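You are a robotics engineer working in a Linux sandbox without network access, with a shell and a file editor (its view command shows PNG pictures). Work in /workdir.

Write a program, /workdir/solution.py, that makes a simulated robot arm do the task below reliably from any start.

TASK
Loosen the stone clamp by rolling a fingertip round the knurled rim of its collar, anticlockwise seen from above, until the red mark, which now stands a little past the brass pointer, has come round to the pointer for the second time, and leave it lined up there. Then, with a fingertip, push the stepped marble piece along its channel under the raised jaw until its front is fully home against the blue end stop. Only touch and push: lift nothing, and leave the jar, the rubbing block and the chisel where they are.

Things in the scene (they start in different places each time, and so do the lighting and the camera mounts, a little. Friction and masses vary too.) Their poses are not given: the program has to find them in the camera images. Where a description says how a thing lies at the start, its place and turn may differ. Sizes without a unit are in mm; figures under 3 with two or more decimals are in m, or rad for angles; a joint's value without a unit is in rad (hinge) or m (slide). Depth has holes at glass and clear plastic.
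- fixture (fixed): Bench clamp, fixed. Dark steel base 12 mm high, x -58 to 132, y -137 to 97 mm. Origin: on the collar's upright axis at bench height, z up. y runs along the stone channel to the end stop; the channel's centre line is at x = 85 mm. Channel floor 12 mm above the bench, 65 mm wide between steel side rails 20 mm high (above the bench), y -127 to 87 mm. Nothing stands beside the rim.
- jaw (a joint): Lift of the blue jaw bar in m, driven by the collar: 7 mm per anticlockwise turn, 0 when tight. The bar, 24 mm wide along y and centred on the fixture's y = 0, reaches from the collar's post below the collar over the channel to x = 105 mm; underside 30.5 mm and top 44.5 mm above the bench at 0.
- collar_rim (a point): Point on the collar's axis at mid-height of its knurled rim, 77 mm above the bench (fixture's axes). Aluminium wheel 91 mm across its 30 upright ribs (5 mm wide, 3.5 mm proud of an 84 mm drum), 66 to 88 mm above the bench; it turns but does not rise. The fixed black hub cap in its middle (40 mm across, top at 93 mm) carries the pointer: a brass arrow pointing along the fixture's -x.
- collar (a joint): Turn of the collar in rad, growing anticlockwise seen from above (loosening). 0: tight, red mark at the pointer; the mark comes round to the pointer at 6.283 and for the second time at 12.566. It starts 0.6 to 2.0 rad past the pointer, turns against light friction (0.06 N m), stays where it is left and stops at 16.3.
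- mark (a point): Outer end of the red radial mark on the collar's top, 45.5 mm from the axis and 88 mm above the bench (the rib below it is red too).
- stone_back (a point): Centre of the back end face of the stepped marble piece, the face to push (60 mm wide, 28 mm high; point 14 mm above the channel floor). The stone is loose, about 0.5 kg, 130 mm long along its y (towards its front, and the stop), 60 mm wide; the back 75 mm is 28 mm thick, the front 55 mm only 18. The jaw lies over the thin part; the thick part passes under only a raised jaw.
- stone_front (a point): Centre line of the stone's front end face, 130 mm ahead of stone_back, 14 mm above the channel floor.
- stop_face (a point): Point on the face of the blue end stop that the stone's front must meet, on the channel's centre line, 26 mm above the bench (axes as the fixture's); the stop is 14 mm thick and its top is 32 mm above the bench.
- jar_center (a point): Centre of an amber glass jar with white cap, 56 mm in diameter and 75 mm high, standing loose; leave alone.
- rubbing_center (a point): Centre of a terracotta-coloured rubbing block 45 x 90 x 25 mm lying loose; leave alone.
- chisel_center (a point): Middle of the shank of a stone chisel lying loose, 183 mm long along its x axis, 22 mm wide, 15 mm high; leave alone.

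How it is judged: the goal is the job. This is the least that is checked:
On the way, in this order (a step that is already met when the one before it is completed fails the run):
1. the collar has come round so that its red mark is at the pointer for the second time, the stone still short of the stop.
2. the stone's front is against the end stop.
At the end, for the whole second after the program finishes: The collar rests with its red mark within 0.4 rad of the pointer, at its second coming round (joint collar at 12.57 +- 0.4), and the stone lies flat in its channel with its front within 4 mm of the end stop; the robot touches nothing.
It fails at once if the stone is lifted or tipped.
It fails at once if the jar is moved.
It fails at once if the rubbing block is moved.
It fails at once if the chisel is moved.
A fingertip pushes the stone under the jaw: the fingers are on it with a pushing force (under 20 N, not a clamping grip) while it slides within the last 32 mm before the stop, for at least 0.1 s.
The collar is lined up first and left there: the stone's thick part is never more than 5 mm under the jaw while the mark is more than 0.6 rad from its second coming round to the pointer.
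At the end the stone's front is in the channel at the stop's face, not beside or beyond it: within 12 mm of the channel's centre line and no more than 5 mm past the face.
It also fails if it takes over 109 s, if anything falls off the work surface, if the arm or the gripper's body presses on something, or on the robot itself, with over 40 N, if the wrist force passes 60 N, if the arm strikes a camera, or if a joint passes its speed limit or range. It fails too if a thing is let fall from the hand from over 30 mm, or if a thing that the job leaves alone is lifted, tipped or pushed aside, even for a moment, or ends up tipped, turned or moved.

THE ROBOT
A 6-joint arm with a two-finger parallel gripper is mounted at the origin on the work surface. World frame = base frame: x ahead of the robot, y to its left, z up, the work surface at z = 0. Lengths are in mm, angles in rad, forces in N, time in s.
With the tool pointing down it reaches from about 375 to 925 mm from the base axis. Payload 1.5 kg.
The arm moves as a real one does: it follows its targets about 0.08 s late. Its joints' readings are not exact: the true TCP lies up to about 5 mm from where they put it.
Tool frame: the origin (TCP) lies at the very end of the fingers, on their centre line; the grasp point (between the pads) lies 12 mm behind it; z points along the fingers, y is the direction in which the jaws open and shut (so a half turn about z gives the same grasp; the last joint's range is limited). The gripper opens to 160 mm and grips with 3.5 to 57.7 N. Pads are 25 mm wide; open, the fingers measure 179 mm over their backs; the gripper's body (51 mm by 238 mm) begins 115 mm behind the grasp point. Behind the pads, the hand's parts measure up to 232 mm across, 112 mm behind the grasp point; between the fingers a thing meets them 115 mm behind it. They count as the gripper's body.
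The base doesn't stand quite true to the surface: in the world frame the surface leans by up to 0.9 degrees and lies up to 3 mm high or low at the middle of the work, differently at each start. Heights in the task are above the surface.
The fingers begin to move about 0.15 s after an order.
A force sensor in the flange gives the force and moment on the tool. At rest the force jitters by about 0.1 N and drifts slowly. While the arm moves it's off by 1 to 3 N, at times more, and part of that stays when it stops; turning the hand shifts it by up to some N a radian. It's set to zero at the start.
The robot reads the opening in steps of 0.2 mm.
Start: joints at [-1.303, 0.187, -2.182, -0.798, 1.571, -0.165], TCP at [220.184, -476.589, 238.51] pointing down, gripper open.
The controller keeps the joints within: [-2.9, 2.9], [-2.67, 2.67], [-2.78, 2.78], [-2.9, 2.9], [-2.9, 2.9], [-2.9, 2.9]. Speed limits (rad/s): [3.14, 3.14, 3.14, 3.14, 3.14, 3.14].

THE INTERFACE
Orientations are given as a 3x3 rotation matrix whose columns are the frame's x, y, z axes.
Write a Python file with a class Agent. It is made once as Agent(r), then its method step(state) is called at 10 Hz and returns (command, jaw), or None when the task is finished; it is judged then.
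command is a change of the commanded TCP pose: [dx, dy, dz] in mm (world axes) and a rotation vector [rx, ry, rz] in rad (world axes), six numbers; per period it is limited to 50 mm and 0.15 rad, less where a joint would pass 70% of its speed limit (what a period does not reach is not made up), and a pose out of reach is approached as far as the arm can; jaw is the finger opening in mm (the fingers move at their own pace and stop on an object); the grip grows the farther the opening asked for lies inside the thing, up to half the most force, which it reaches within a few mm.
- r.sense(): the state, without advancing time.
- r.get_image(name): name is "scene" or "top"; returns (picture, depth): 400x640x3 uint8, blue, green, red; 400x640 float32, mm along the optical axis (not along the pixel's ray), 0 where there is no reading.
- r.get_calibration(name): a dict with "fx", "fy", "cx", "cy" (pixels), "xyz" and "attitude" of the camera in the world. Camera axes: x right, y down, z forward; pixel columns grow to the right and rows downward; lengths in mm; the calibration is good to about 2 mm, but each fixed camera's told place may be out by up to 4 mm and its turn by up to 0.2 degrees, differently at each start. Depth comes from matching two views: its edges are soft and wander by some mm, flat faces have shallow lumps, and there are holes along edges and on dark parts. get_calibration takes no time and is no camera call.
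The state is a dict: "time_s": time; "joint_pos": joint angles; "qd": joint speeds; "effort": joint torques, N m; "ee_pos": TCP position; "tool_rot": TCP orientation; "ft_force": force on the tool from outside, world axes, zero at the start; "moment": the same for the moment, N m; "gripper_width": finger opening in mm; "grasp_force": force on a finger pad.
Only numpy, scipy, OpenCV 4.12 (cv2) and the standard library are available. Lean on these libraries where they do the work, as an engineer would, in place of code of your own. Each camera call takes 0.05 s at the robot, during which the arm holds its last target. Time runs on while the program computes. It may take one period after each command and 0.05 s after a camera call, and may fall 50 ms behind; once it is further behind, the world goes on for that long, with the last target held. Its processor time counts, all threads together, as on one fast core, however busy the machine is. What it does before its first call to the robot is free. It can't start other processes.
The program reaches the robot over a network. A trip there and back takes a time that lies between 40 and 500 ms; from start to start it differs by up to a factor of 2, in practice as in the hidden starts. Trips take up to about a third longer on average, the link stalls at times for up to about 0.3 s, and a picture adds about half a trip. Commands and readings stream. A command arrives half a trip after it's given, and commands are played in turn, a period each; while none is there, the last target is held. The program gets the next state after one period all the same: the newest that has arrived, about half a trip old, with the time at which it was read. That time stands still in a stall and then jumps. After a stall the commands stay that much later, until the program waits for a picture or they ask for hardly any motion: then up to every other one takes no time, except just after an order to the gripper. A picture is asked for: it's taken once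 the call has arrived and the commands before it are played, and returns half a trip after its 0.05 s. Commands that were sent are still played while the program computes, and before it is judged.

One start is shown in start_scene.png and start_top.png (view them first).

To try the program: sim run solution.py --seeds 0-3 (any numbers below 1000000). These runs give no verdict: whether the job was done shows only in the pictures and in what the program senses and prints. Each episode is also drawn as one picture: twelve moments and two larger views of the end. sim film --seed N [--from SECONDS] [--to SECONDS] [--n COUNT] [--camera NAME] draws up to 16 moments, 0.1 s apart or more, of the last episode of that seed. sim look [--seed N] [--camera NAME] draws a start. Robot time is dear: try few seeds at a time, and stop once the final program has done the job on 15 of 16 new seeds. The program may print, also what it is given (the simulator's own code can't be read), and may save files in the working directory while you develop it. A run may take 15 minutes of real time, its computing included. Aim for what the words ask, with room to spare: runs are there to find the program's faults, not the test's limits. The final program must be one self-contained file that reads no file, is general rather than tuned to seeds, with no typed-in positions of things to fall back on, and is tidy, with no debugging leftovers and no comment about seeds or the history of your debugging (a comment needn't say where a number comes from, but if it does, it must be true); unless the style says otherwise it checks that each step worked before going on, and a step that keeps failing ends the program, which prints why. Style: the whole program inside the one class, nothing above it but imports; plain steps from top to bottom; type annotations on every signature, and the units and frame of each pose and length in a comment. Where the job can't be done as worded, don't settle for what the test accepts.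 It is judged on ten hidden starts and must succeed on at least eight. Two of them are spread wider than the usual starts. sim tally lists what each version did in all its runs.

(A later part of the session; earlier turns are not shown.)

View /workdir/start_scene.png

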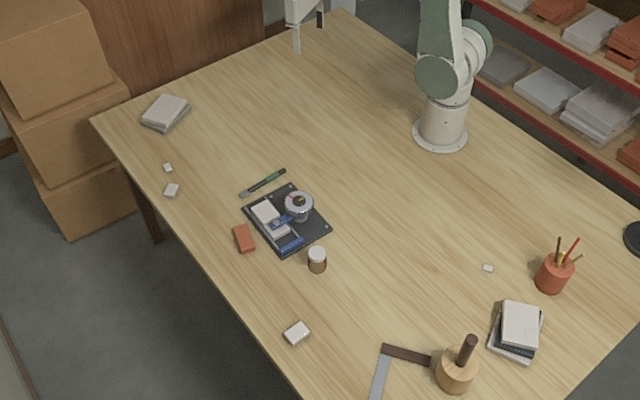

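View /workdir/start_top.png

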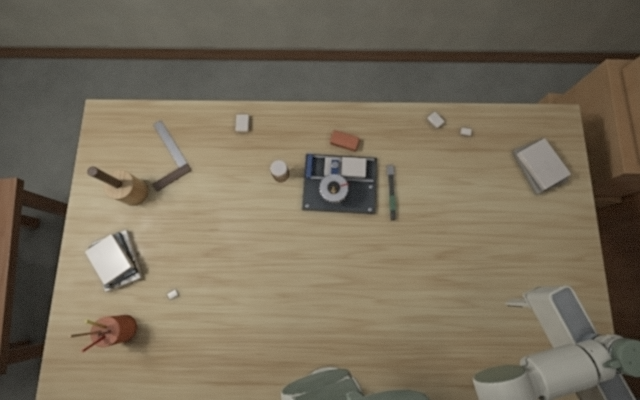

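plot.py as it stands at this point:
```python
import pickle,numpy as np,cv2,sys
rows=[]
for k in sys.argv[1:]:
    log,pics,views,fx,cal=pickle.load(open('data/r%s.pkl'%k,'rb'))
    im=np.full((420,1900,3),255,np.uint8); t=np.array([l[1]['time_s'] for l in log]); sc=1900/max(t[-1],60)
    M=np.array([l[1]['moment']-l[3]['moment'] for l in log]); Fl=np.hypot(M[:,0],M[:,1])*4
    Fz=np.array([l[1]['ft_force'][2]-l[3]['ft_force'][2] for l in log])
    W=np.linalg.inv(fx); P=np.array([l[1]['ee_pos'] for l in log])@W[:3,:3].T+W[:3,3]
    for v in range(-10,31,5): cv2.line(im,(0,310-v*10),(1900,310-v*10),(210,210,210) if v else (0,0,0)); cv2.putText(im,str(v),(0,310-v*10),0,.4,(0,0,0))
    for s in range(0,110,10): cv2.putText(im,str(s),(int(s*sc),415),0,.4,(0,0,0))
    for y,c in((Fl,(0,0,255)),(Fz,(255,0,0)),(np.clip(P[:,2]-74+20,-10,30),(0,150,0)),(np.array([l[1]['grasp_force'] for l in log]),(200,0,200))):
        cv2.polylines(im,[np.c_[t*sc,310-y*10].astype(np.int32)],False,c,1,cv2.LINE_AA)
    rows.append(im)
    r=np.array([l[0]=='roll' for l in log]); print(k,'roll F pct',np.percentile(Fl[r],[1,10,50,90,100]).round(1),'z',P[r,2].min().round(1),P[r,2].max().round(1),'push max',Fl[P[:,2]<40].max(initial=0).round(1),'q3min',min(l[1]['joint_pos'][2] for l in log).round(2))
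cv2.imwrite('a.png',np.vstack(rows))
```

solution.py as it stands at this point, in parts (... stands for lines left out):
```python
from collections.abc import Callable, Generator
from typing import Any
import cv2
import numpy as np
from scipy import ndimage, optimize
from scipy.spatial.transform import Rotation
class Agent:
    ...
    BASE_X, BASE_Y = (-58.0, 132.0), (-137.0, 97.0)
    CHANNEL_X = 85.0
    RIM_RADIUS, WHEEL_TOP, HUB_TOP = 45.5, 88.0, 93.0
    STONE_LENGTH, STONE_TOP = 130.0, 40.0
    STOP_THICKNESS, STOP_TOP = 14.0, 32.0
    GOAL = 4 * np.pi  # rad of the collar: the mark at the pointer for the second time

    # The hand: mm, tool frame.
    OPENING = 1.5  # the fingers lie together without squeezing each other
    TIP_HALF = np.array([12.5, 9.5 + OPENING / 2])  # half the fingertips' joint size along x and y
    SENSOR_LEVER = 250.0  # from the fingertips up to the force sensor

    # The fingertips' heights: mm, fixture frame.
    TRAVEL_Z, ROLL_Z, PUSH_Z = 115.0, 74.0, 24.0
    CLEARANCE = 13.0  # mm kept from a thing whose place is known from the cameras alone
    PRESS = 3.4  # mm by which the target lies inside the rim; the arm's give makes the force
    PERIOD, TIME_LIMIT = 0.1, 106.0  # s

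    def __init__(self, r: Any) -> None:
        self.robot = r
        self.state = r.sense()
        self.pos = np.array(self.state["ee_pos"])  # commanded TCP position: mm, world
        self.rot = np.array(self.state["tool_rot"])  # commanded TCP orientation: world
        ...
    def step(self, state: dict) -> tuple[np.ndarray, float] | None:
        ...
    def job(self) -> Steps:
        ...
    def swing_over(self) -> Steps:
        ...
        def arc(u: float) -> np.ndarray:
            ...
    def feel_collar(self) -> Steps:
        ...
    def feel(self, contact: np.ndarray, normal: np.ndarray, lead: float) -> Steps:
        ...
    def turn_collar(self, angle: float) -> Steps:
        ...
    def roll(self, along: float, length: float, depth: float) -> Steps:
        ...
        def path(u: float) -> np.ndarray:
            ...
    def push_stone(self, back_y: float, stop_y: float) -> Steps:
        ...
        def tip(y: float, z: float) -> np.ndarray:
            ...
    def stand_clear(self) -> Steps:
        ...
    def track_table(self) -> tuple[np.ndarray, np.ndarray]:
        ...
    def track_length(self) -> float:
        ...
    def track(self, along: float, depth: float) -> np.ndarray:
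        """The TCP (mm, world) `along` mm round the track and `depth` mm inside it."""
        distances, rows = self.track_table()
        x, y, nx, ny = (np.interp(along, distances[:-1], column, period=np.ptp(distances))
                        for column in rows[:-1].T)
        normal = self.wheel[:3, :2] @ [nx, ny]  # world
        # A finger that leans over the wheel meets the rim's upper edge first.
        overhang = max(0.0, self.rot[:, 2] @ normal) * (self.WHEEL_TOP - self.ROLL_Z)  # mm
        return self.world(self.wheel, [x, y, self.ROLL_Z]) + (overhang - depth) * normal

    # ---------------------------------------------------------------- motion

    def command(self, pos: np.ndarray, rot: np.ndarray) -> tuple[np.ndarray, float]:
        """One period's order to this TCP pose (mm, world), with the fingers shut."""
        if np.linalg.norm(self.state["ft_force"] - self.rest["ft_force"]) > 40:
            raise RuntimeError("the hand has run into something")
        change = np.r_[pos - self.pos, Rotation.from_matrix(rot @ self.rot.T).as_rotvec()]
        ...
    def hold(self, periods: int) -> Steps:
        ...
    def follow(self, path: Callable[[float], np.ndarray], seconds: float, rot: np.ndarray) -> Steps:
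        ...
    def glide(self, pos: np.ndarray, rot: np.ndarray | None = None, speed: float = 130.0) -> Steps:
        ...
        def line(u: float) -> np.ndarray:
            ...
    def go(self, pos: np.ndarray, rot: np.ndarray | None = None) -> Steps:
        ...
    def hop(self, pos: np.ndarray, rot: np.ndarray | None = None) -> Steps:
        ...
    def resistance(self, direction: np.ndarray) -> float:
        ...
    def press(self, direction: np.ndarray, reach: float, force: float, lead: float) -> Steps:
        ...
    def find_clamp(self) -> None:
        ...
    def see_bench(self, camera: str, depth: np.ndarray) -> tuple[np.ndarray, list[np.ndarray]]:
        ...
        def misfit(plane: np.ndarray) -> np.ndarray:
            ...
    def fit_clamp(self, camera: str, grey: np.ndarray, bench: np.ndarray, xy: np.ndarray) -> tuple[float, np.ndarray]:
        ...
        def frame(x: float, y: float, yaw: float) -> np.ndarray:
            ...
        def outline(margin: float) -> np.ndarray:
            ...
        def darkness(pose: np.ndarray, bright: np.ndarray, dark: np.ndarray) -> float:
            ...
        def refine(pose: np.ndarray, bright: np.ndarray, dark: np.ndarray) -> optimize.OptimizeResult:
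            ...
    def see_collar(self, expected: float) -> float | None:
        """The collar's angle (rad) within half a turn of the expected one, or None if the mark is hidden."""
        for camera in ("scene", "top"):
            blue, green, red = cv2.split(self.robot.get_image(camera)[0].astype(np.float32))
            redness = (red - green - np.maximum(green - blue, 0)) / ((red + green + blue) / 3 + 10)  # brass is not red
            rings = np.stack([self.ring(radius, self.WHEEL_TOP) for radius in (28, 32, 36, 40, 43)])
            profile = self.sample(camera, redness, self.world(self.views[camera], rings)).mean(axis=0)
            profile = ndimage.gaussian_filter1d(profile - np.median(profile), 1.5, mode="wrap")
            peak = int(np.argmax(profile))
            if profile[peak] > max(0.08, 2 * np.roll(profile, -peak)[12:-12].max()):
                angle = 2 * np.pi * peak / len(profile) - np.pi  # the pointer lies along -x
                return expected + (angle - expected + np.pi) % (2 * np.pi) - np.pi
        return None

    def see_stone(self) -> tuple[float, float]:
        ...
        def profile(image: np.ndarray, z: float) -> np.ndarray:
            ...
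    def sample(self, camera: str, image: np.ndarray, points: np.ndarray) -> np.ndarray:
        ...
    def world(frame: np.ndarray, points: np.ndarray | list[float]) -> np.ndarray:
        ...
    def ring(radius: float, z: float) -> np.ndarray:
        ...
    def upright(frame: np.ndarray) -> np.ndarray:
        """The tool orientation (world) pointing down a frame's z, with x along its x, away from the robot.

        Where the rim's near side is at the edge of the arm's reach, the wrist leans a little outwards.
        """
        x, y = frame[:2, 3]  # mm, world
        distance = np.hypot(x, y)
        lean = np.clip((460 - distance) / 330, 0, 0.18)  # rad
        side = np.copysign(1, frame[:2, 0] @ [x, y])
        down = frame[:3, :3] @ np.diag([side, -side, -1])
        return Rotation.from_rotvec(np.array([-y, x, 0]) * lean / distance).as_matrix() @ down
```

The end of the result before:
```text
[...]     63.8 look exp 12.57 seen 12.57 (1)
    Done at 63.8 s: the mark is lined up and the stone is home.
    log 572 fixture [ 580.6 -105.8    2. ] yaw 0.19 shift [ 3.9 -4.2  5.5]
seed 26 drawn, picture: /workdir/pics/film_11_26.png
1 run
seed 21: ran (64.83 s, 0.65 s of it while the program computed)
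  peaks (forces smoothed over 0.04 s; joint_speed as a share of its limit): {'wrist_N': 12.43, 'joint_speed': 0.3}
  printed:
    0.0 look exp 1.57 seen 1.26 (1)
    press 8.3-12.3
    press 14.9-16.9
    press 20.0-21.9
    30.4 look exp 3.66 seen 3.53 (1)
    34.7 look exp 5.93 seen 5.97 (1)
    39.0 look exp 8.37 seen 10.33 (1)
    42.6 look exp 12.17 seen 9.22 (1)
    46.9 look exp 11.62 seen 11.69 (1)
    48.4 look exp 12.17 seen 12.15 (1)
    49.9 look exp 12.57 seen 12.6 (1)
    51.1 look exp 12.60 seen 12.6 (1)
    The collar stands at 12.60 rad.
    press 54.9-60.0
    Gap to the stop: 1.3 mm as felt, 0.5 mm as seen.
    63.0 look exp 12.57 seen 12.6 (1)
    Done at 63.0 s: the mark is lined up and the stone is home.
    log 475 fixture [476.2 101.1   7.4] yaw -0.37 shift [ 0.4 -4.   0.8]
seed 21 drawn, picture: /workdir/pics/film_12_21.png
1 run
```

```bash
cd /workdir; python3 plot.py 447 572 475; cat > looks.py <<'E'
import pickle,numpy as np,cv2,sys
from scipy import ndimage
from solution import Agent
rows=[]
for k in sys.argv[1:]:
    log,pics,views,fx,cal=pickle.load(open('data/r%s.pkl'%k,'rb'))
    class R:
        def sense(s): return log[0][1]
        def get_calibration(s,n): return cal[n]
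    a=Agent(R()); T=[]
    for n,(im,dep) in pics[3:]:
        X,Y=np.meshgrid(np.arange(-60,60,.5),np.arange(60,-60,-.5)); W=a.world(views[n],np.dstack([X,Y,X*0+88]))
        o=np.dstack([a.sample(n,im[...,c].astype(np.float32),W) for c in range(3)]).astype(np.uint8)
        blue,green,red=cv2.split(im.astype(np.float32))
        redness = (red - green - np.maximum(green - blue, 0)) / ((red + green + blue) / 3 + 10)
        rings = np.stack([a.ring(radius, 88) for radius in (28, 32, 36, 40, 43)])
        p = a.sample(n, redness, a.world(views[n], rings)).mean(axis=0); p = ndimage.gaussian_filter1d(p - np.median(p), 1.5, mode="wrap"); i=p.argmax()
        cv2.putText(o,'%s %.2f %.2f %.2f'%(n[0],(i*np.pi/90-np.pi)%(2*np.pi),p[i],np.roll(p,-i)[12:-12].max()),(2,15),0,.55,(0,255,255),2); T.append(o)
    T=(T+[T[0]*0]*12)[:12]; rows+=[np.hstack(T[:6]),np.hstack(T[6:])]
cv2.imwrite('b.png',np.vstack(rows))
E
python3 looks.py 475 572 447
```

View /workdir/b.png

View /workdir/a.png

```text
447 roll F pct [ 0.9  1.8  5.8  9.1 10.7] z 73.3 75.3 push max 9.2 q3min -2.69
572 roll F pct [ 1.5  1.9  5.6 14.  18.6] z 73.1 75.2 push max 8.4 q3min -2.29
475 roll F pct [ 0.4  1.5  4.9  9.7 11. ] z 73.3 74.5 push max 10.2 q3min -2.43
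```

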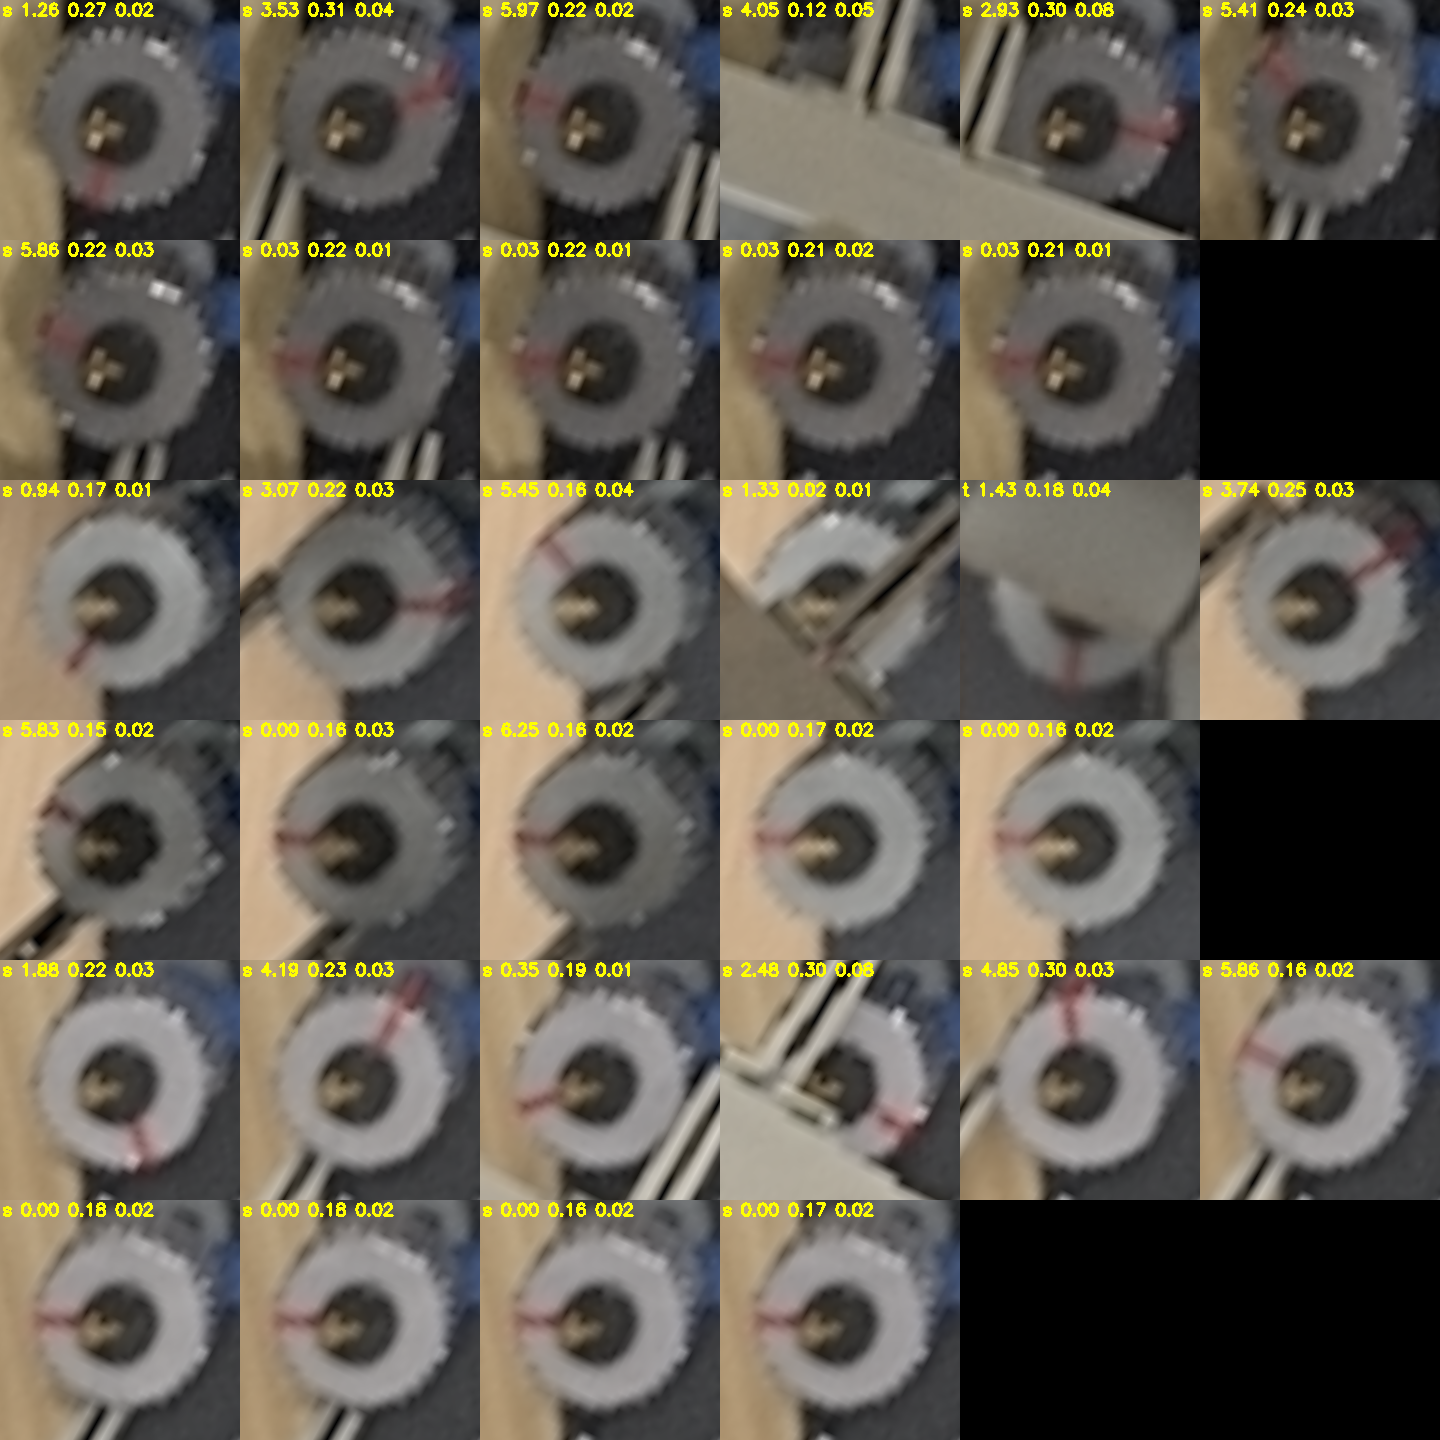

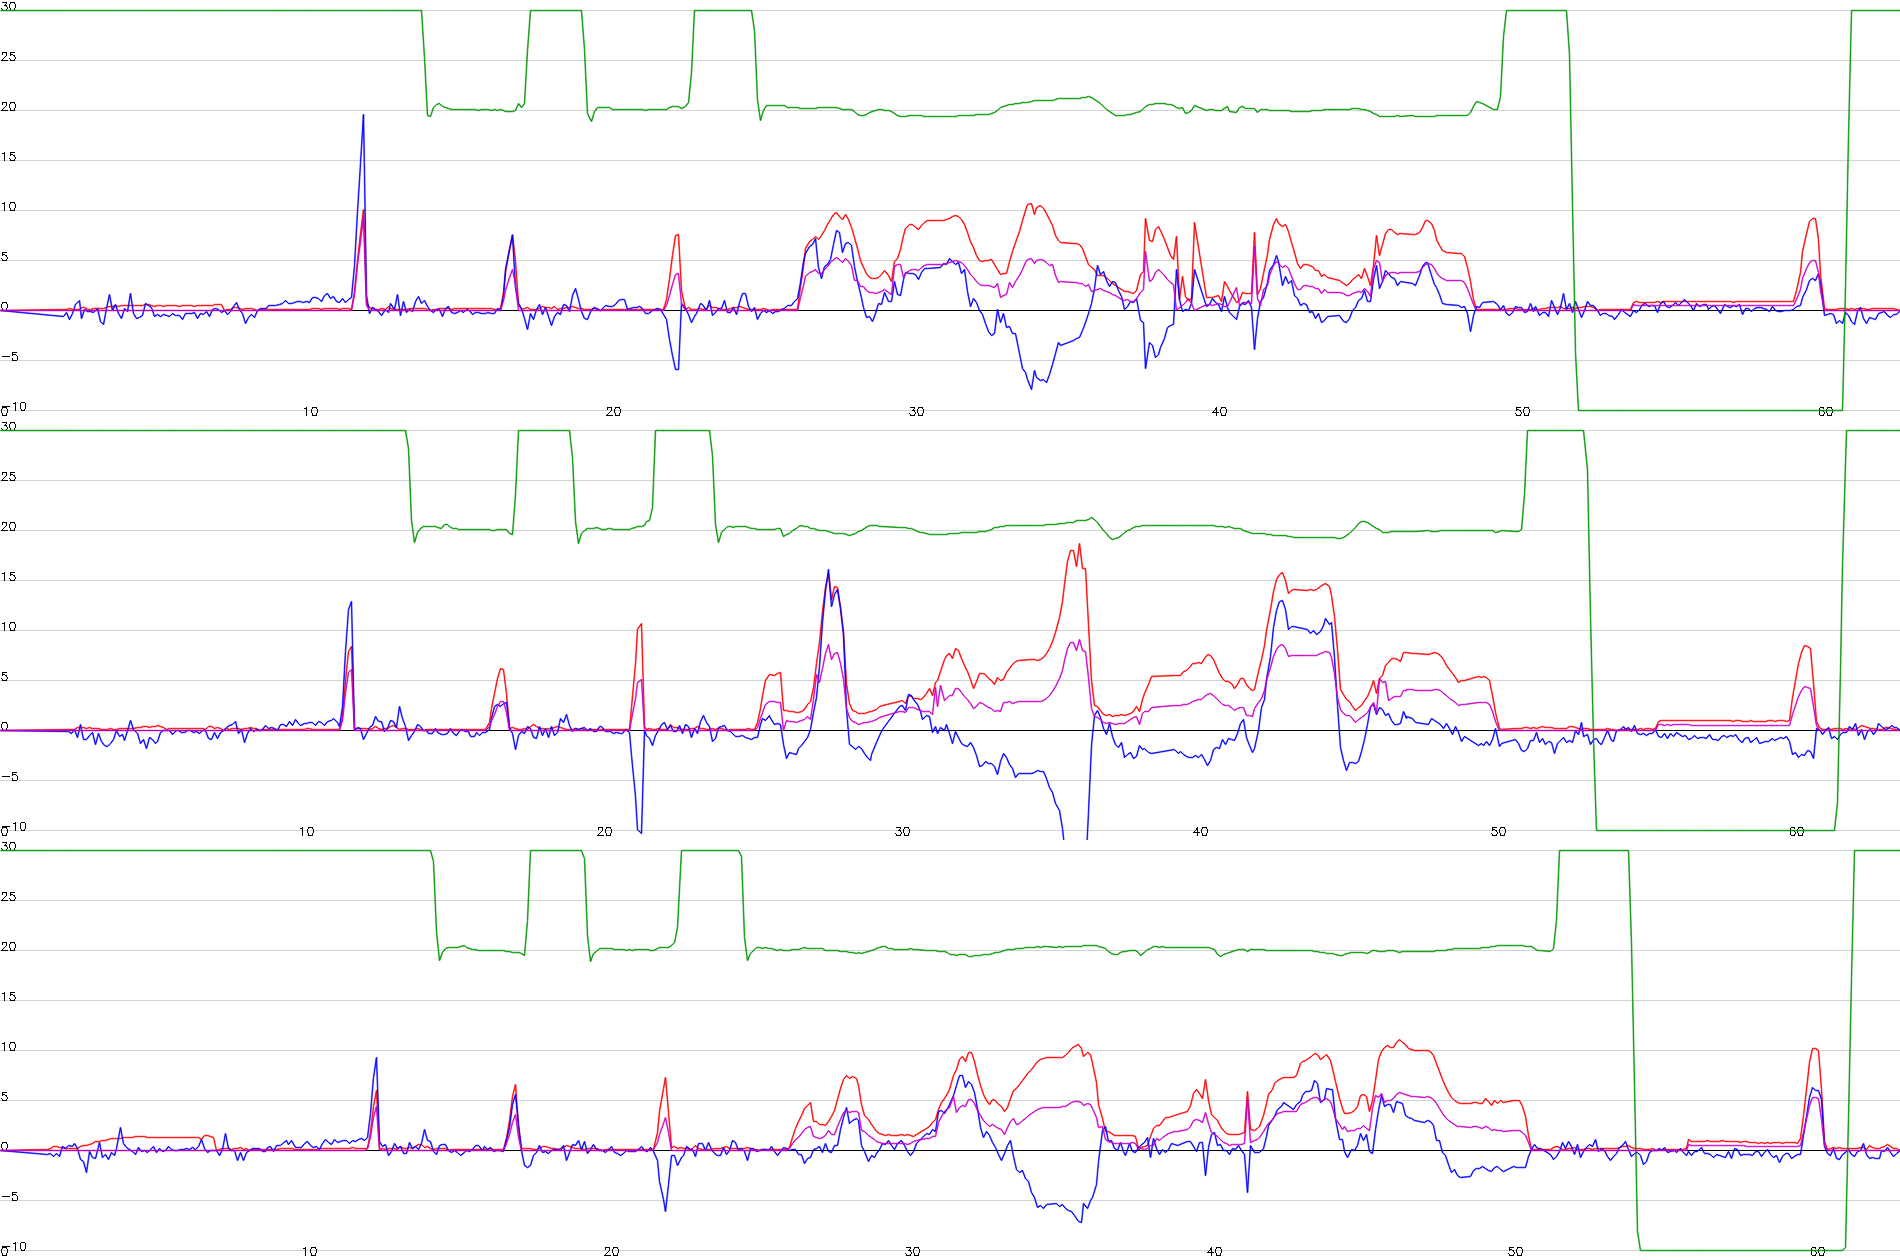

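```bash
cd /workdir; cat > trk.py <<'E'
import pickle,numpy as np,cv2,sys
from solution import Agent
rows=[]
for k in sys.argv[1:]:
    log,pics,views,fx,cal=pickle.load(open('data/r%s.pkl'%k,'rb'))
    class R:
        def sense(s): return log[0][1]
    a=Agent(R()); d,T=a.track_table(); L=np.ptp(d); ss=np.arange(0,L,.5)
    T=np.array([np.interp(ss,d[:-1],c,period=L) for c in T[:-1].T]).T
    im=np.full((300,1520,3),255,np.uint8)
    for v in range(-6,8,1): cv2.line(im,(0,180-v*20),(1520,180-v*20),(220,220,220) if v else (0,0,0)); cv2.putText(im,str(v),(0,180-v*20),0,.4,(0,0,0))
    for s in ss[(abs(T[:,2])<.02)|(abs(T[:,3])<.02)]: cv2.circle(im,(int(s*4),290),3,(0,0,0),-1)
    cv2.putText(im,k,(40,20),0,.6,(0,0,0))
    for tag,st,pos,rest,W in log:
        if tag!='roll': continue
        p=(st['ee_pos']-W[:3,3])@W[:3,:3]; i=np.argmin(np.linalg.norm(T[:,:2]-p[:2],axis=1)); e=(p[:2]-T[i,:2])@T[i,2:]
        m=(st['moment']-rest['moment'])@W[:3,:3]; F=np.array([-m[1],m[0]])*4; fn=F@T[i,2:]; ft=F@[-T[i,3],T[i,2]]
        for y,c in((e,(0,150,0)),(fn/2,(0,0,255)),(ft/2,(255,0,0))): cv2.circle(im,(int(ss[i]*4),int(180-y*20)),2,c,-1)
    rows.append(im)
cv2.imwrite('a.png',np.vstack(rows))
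E
python3 trk.py 575 536 447 572 475
```

View /workdir/a.png

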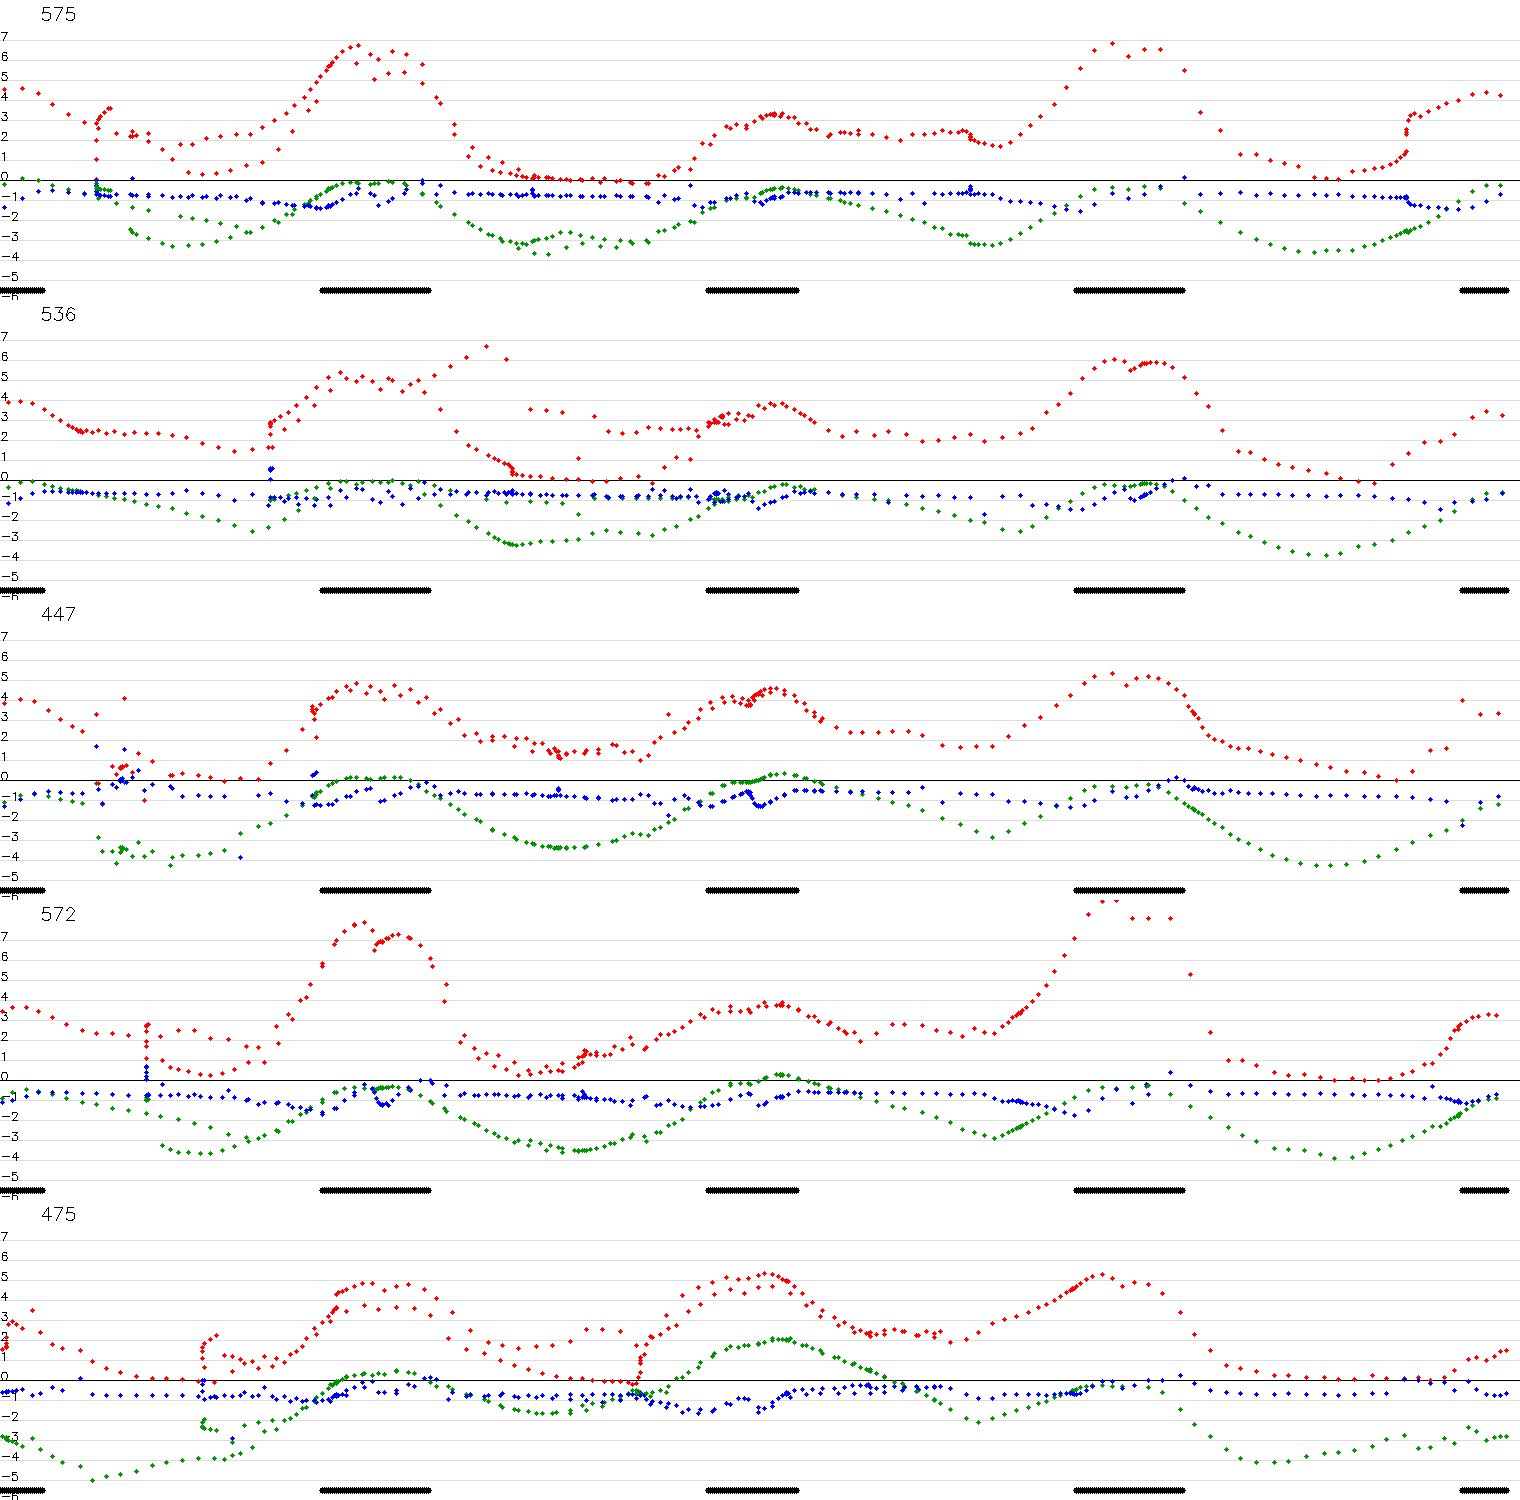

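```bash
cd /workdir; python3 - <<'E'
s=open('solution.py').read()
def rep(a,b):
    global s
    assert a in s,a
    s=s.replace(a,b)
a=s.index("        normal = self.wheel[:3, :2] @ [nx, ny]"); b=s.index("    # ---------------------------------------------------------------- motion")
s=s[:a]+'''        if depth > 0:
            depth += self.RIB_SINK * abs(2 * nx * ny)
        return self.world(self.wheel, [x - depth * nx, y - depth * ny, self.ROLL_Z])

'''+s[b:]
rep("PRESS = 3.4  # mm by which the target lies inside the rim; the arm's give makes the force\n","PRESS = 3.0  # mm by which the target lies inside the rim; the arm's give makes the force\n    RIB_SINK = 2.6  # mm more where a corner of the fingertip leads, as it sinks between the ribs\n")
rep('''            redness = (red - green - np.maximum(green - blue, 0)) / ((red + green + blue) / 3 + 10)  # brass is not red
''','''            excess = red - green - np.maximum(green - blue, 0)  # none on grey, brass or wood
            redness = np.maximum(excess, 0) / ((red + green + blue) / 3 + 10)
''')
open('solution.py','w').write(s)
E
cat > marks.py <<'E'
import pickle,numpy as np,cv2,sys,glob
from scipy import ndimage
from solution import Agent
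for f in sys.argv[1:] or sorted(glob.glob('data/r*.pkl')):
    log,pics,views,fx,cal=pickle.load(open(f,'rb'))
    class R:
        def sense(s): return log[0][1]
        def get_calibration(s,n): return cal[n]
    a=Agent(R()); T=[]
    for n,(im,dep) in pics[3:]:
        blue,green,red=cv2.split(im.astype(np.float32))
        redness = np.maximum(red - green - np.maximum(green - blue, 0),0) / ((red + green + blue) / 3 + 10)
        rings = np.stack([a.ring(radius, 88) for radius in (28, 32, 36, 40, 43)])
        p = a.sample(n, redness, a.world(views[n], rings)).mean(axis=0); p = ndimage.gaussian_filter1d(p - np.median(p), 1.5, mode="wrap"); i=p.argmax()
        T.append('%s%.2f/%.2f'%(n[0],p[i],np.roll(p,-i)[12:-12].max()))
    print(f,*T)
E
python3 marks.py; mkdir -p old; mv data/r*.pkl old/
python3 mkdev.py; sim run dev.py --seeds 29;  python3 mkdev.py "(460 - distance)" "(900 - distance)"; sim run dev.py --seeds 21; python3 plot.py 447 475; python3 trk.py 447 475
```

View /workdir/a.png

```text
data/r447.pkl s0.22/0.03 s0.23/0.03 s0.19/0.01 s0.28/0.06 s0.30/0.03 s0.16/0.02 s0.18/0.02 s0.17/0.02 s0.16/0.02 s0.17/0.02
data/r475.pkl s0.26/0.02 s0.31/0.04 s0.22/0.03 s0.11/0.00 s0.30/0.07 s0.24/0.03 s0.21/0.04 s0.21/0.03 s0.22/0.02 s0.21/0.03 s0.21/0.02
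data/r536.pkl s0.21/0.01 s0.28/0.01 s0.14/0.00 s0.23/0.01 s0.22/0.01 s0.16/0.01 s0.15/0.00 s0.15/0.00 s0.17/0.01
data/r572.pkl s0.16/0.00 s0.20/0.01 s0.14/0.02 s0.02/0.00 t0.15/0.01 s0.23/0.01 s0.13/0.01 s0.14/0.01 s0.14/0.01 s0.15/0.01 s0.15/0.01
data/r575.pkl s0.15/0.01 s0.17/0.03 s0.17/0.01 s0.00/0.00 t0.16/0.01 s0.16/0.02 s0.17/0.02 s0.13/0.02 s0.12/0.02 s0.12/0.01
seed 29: ran (65.24 s, 1.05 s of it while the program computed)
  peaks (forces smoothed over 0.04 s; joint_speed as a share of its limit): {'wrist_N': 22.64, 'joint_speed': 0.51}
  printed:
    0.0 look exp 1.57 seen 1.88 (1)
    press 8.4-11.5
    press 14.3-16.8
    press 19.9-22.2
    30.7 look exp 4.28 seen 4.15 (1)
    35.1 look exp 6.55 seen 6.6 (1)
    39.5 look exp 9.00 seen 8.66 (1)
    43.9 look exp 11.06 seen 10.96 (1)
    46.6 look exp 12.17 seen 12.11 (1)
    48.2 look exp 12.57 seen 12.57 (1)
    49.5 look exp 12.57 seen 12.57 (1)
    The collar stands at 12.57 rad.
    press 53.3-60.2
    Gap to the stop: 0.0 mm as felt, 1.0 mm as seen.
    63.3 look exp 12.57 seen 12.57 (1)
    Done at 63.3 s: the mark is lined up and the stone is home.
    log 447 fixture [451.3  74.3   3.2] yaw -0.21 shift [ 0.8 -0.7  4.5]
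seed 29 drawn, picture: /workdir/pics/film_13_29.png
1 run
seed 21: ran (63.11 s, 0.75 s of it while the program computed)
  peaks (forces smoothed over 0.04 s; joint_speed as a share of its limit): {'wrist_N': 11.77, 'joint_speed': 0.38}
  printed:
    0.0 look exp 1.57 seen 1.26 (1)
    press 8.1-12.1
    press 14.7-16.4
    press 19.5-21.4
    30.0 look exp 3.66 seen 3.56 (1)
    34.3 look exp 5.96 seen 5.93 (1)
    38.6 look exp 8.33 seen None (2)
    43.2 look exp 10.73 seen 10.51 (1)
    46.4 look exp 12.17 seen 12.11 (1)
    48.0 look exp 12.57 seen 12.6 (1)
    49.1 look exp 12.60 seen 12.6 (1)
    The collar stands at 12.60 rad.
    press 53.0-58.3
    Gap to the stop: -0.1 mm as felt, 1.0 mm as seen.
    61.3 look exp 12.57 seen 12.6 (1)
    Done at 61.3 s: the mark is lined up and the stone is home.
    log 475 fixture [474.6  99.7   7.4] yaw -0.37 shift [-1.  -5.4  0.8]
seed 21 drawn, picture: /workdir/pics/film_14_21.png
1 run
447 roll F pct [ 3.5  4.7  6.1  7.9 12. ] z 72.5 75.2 push max 9.2 q3min -2.69
475 roll F pct [ 2.8  3.7  5.8  7.1 11.8] z 73.0 74.9 push max 10.3 q3min -2.43
```

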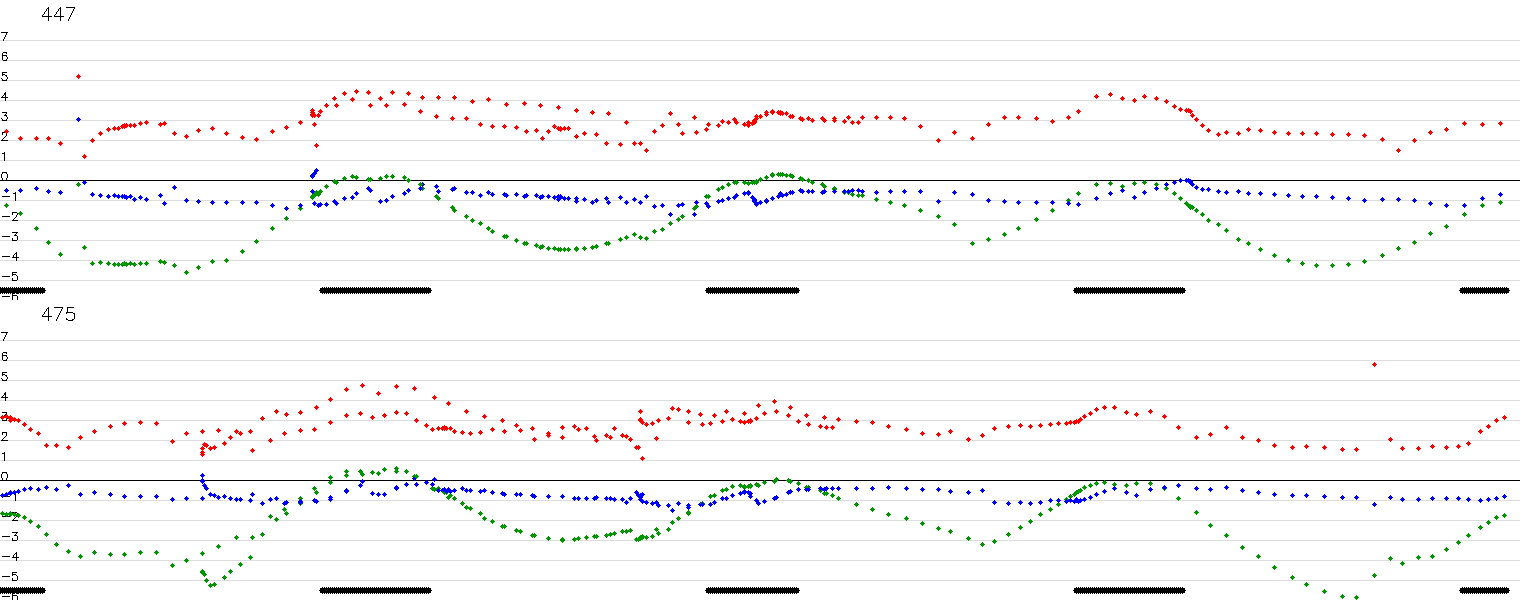

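```bash
cd /workdir; python3 - <<'E'
import pickle,numpy as np,cv2
from solution import Agent
np.set_printoptions(precision=2,suppress=True,linewidth=200)
T=[]
for f,i in(('old/r475.pkl',6),('data/r475.pkl',6),('data/r447.pkl',6),('old/r572.pkl',6)):
    log,pics,views,fx,cal=pickle.load(open(f,'rb')); n,(im,dep)=pics[i]; c=cal[n]
    p=c['attitude'].T@(Agent.world(views[n],[0,0,88])-c['xyz']); u=int(p[0]/p[2]*c['fx']+c['cx']); v=int(p[1]/p[2]*c['fy']+c['cy'])
    T.append(cv2.resize(im[v-24:v+24,u-24:u+24],None,fx=9,fy=9,interpolation=cv2.INTER_NEAREST))
cv2.imwrite('b.png',np.hstack(T))
for f in('data/r447.pkl','data/r475.pkl','old/r447.pkl'):
    log=pickle.load(open(f,'rb'))[0]; print(f)
    q=np.array([abs(l[1]['qd']).max() if l[0]=='roll' else 0 for l in log]); print('free max',max(abs(l[1]['qd']).max() for l in log if l[0]!='roll'),'roll top',np.sort(q)[-6:])
    i=q.argmax()
    for tag,st,pos,rest,W in log[i-4:i+4]:
        m=(st['moment']-rest['moment'])@W[:3,:3]; print('%.2f'%st['time_s'],(st['ee_pos']-W[:3,3])@W[:3,:3],np.array([-m[1],m[0]])*4,st['qd'],'%.1f %.1f'%(st['gripper_width'],st['grasp_force']))
E
```

View /workdir/b.png

```text
data/r447.pkl
free max 0.8930250141150157 roll top [0.12 0.12 0.12 0.15 0.25 0.35]
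38.32 [56.31  5.64 73.58] [ 4.2  -1.02] [ 0.06 -0.01 -0.06 -0.04 -0.    0.06] 1.4 2.1
38.42 [55.58  9.32 73.42] [ 4.11 -0.82] [ 0.05 -0.01 -0.06 -0.04 -0.02  0.05] 1.4 2.0
38.52 [54.83 12.27 73.24] [ 4.19 -0.92] [ 0.04 -0.01 -0.06 -0.05 -0.01  0.05] 1.4 2.1
38.62 [53.99 15.15 73.28] [ 3.79 -0.86] [ 0.03 -0.01 -0.06 -0.04  0.    0.04] 1.4 1.9
38.72 [56.72 19.86 74.05] [8.82 8.13] [ 0.08 -0.01  0.03 -0.07  0.03  0.35] 1.4 0.2
38.83 [53.37 20.47 73.71] [2.36 0.33] [ 0.01 -0.02 -0.11 -0.03 -0.25  0.  ] 1.4 0.5
38.92 [52.1  22.06 73.61] [ 4.22 -0.26] [ 0.02 -0.01 -0.07 -0.04  0.05  0.03] 1.4 2.1
39.02 [51.54 23.9  73.66] [4.94 0.07] [ 0.02 -0.01 -0.05 -0.04  0.01  0.02] 1.4 2.4
data/r475.pkl
free max 1.2026008282876914 roll top [0.11 0.11 0.11 0.12 0.12 0.2 ]
36.75 [ 38.5  -41.01  74.25] [ 0.95 -3.61] [0.06 0.01 0.03 0.02 0.01 0.06] 1.4 1.9
36.85 [ 40.94 -38.27  74.02] [ 1.19 -3.47] [0.06 0.01 0.02 0.02 0.01 0.06] 1.4 1.7
36.96 [ 43.35 -35.17  73.78] [ 1.27 -3.24] [0.06 0.01 0.01 0.02 0.01 0.06] 1.4 1.5
37.05 [ 45.3  -32.47  73.65] [ 1.55 -3.21] [0.06 0.   0.01 0.01 0.01 0.06] 1.4 1.4
37.15 [ 48.28 -29.74  73.97] [ 8.96 -7.64] [ 0.06  0.02  0.05 -0.2   0.14  0.03] 1.4 5.5
37.26 [ 50.64 -26.83  74.19] [ 3.   -3.26] [ 0.06  0.01 -0.   -0.01 -0.04  0.05] 1.4 1.7
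37.34 [ 51.43 -24.17  73.85] [ 2.29 -2.91] [ 0.06  0.01  0.01 -0.    0.04  0.06] 1.4 1.3
37.45 [ 52.77 -20.88  73.62] [ 2.57 -2.67] [ 0.05 -0.   -0.02 -0.    0.02  0.05] 1.4 1.4
old/r447.pkl
free max 0.8782551603265516 roll top [0.13 0.17 0.2  0.39 0.4  0.48]
39.02 [51.92 24.56 74.23] [-1.5  -3.03] [-0.02 -0.03 -0.09 -0.08  0.04 -0.  ] 1.4 0.5
39.12 [51.04 26.74 73.69] [1.37 0.12] [ 0.01 -0.02 -0.04 -0.04 -0.    0.01] 1.4 0.7
39.23 [50.22 27.09 73.73] [ 0.79 -0.45] [ 0.01  0.01 -0.02 -0.03  0.07 -0.01] 1.4 1.2
39.33 [50.43 28.   73.97] [1.1  0.37] [-0.    0.01  0.   -0.02 -0.    0.01] 1.4 0.6
39.42 [53.15 30.43 74.42] [5.95 6.36] [ 0.07 -0.    0.06  0.04 -0.48 -0.04] 1.4 0.0
39.82 [50.39 28.67 73.96] [1.04 0.72] [ 0.01 -0.    0.01 -0.    0.   -0.  ] 1.4 0.5
39.92 [50.4  28.5  74.01] [1.05 0.65] [ 0.    0.   -0.    0.01  0.   -0.  ] 1.4 0.5
40.02 [50.49 28.42 74.09] [1.05 0.59] [-0.  0. -0.  0.  0.  0.] 1.4 0.5
```

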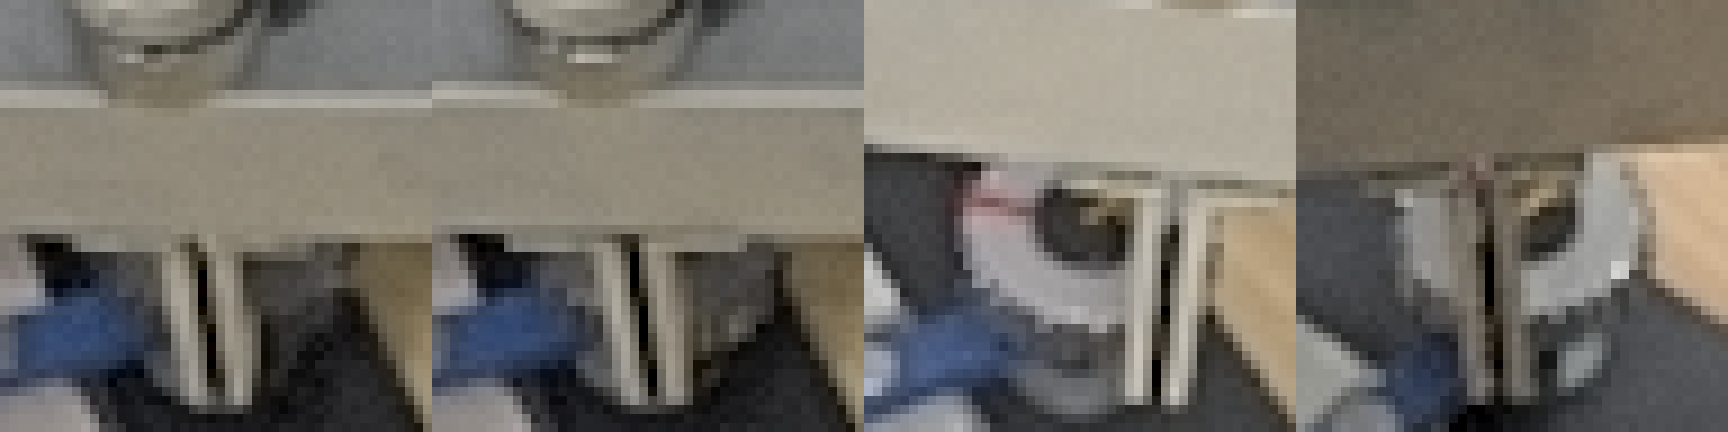

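```bash
cd /workdir; python3 - <<'E'
s=open('solution.py').read()
a=s.index("            excess = red"); b=s.index("            peak = int")
s=s[:a]+'''            redness = np.maximum(red - green - np.maximum(green - blue, 0), 0)  # none on grey, brass or wood
            rings = np.stack([self.ring(radius, self.WHEEL_TOP) for radius in (28, 32, 36, 40, 43)])
            points = self.world(self.views[camera], rings)  # mm, world
            profile = self.sample(camera, redness, points).mean(axis=0) / np.median(self.sample(camera, green, points))
            profile = ndimage.gaussian_filter1d(profile - np.median(profile), 1.5, mode="wrap")
'''+s[b:]
open('solution.py','w').write(s)
m=open('marks.py').read()
m=m.replace(" / ((red + green + blue) / 3 + 10)","").replace("a.world(views[n], rings)).mean(axis=0);","a.world(views[n], rings)).mean(axis=0)/np.median(a.sample(n,green,a.world(views[n],rings)));")
open('marks.py','w').write(m)
E
python3 marks.py old/r*.pkl data/r*.pkl; for f in data/r*.pkl; do mv $f old/b_$(basename $f); done
python3 mkdev.py "OPENING = 1.5" "OPENING = 0.0" "9.5 + OPENING / 2" "9.75"; sim run dev.py --seeds 29; python3 plot.py 447; python3 trk.py 447
cat > pops.py <<'E'
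import pickle,numpy as np,sys
np.set_printoptions(precision=1,suppress=True)
for f in sys.argv[1:]:
    log=pickle.load(open(f,'rb'))[0]
    print(f,[(round(float(abs(st['qd']).max()),2),((st['ee_pos']-W[:3,3])@W[:3,:2]).round().tolist()) for tag,st,pos,rest,W in log if tag=='roll' and abs(st['qd']).max()>.17])
E
python3 pops.py old/*.pkl data/r*.pkl
```

View /workdir/a.png

```text
old/r447.pkl s0.16/0.04 s0.19/0.03 s0.13/0.01 s0.20/0.06 s0.22/0.03 s0.13/0.02 s0.13/0.02 s0.13/0.03 s0.12/0.02 s0.13/0.02
old/r475.pkl s0.24/0.02 s0.31/0.05 s0.20/0.04 s0.01/0.00 s0.29/0.07 s0.24/0.04 s0.21/0.04 s0.20/0.03 s0.21/0.03 s0.20/0.03 s0.19/0.03
old/r536.pkl s0.18/0.01 s0.28/0.01 s0.13/0.00 s0.25/0.02 s0.19/0.02 s0.15/0.01 s0.14/0.00 s0.14/0.00 s0.15/0.01
old/r572.pkl s0.11/0.00 s0.16/0.01 s0.13/0.02 s0.02/0.00 t0.12/0.01 s0.16/0.01 s0.10/0.01 s0.13/0.01 s0.13/0.01 s0.13/0.01 s0.13/0.01
old/r575.pkl s0.11/0.01 s0.13/0.03 s0.13/0.02 s0.00/0.00 t0.15/0.02 s0.15/0.02 s0.13/0.02 s0.11/0.02 s0.10/0.02 s0.10/0.01
data/r447.pkl s0.17/0.04 s0.20/0.02 s0.12/0.01 s0.18/0.05 s0.20/0.03 s0.13/0.02 s0.14/0.03 s0.13/0.02 s0.13/0.02 s0.12/0.02
data/r475.pkl s0.25/0.02 s0.28/0.04 s0.22/0.05 s0.00/0.00 t0.04/0.00 s0.32/0.02 s0.21/0.03 s0.19/0.03 s0.19/0.03 s0.19/0.03 s0.20/0.03
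seed 29: ran (65.53 s, 1.1 s of it while the program computed)
  peaks (forces smoothed over 0.04 s; joint_speed as a share of its limit): {'wrist_N': 19.01, 'joint_speed': 0.52}
  printed:
    0.0 look exp 1.57 seen 1.88 (1)
    press 8.7-11.7
    press 14.6-17.2
    press 20.3-22.6
    31.1 look exp 4.28 seen 4.15 (1)
    35.5 look exp 6.55 seen 6.56 (1)
    39.9 look exp 8.96 seen 8.76 (1)
    44.3 look exp 11.16 seen 10.89 (1)
    47.1 look exp 12.17 seen 12.18 (1)
    48.6 look exp 12.57 seen 12.57 (1)
    49.9 look exp 12.57 seen 12.57 (1)
    The collar stands at 12.57 rad.
    press 53.7-60.5
    Gap to the stop: 0.0 mm as felt, 1.0 mm as seen.
    63.6 look exp 12.57 seen 12.57 (1)
    Done at 63.6 s: the mark is lined up and the stone is home.
    log 447 fixture [451.3  74.3   3.3] yaw -0.21 shift [ 0.8 -0.7  4.5]
seed 29 drawn, picture: /workdir/pics/film_15_29.png
1 run
447 roll F pct [ 3.5  4.7  6.6  9.6 12.8] z 72.5 75.2 push max 8.8 q3min -2.69
old/b_r447.pkl [(0.35, [57.0, 20.0]), (0.25, [53.0, 20.0])]
old/b_r475.pkl [(0.2, [48.0, -30.0])]
old/r447.pkl [(0.39, [56.0, 24.0]), (0.48, [53.0, 30.0]), (0.2, [49.0, 30.0]), (0.4, [32.0, 48.0]), (0.17, [28.0, 50.0])]
old/r475.pkl [(0.26, [27.0, 51.0]), (0.23, [53.0, 19.0]), (0.31, [33.0, 47.0])]
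old/r536.pkl []
old/r572.pkl []
old/r575.pkl []
data/r447.pkl [(0.41, [-23.0, 54.0]), (1.51, [39.0, 47.0]), (0.33, [31.0, 48.0]), (0.4, [30.0, 51.0])]
```

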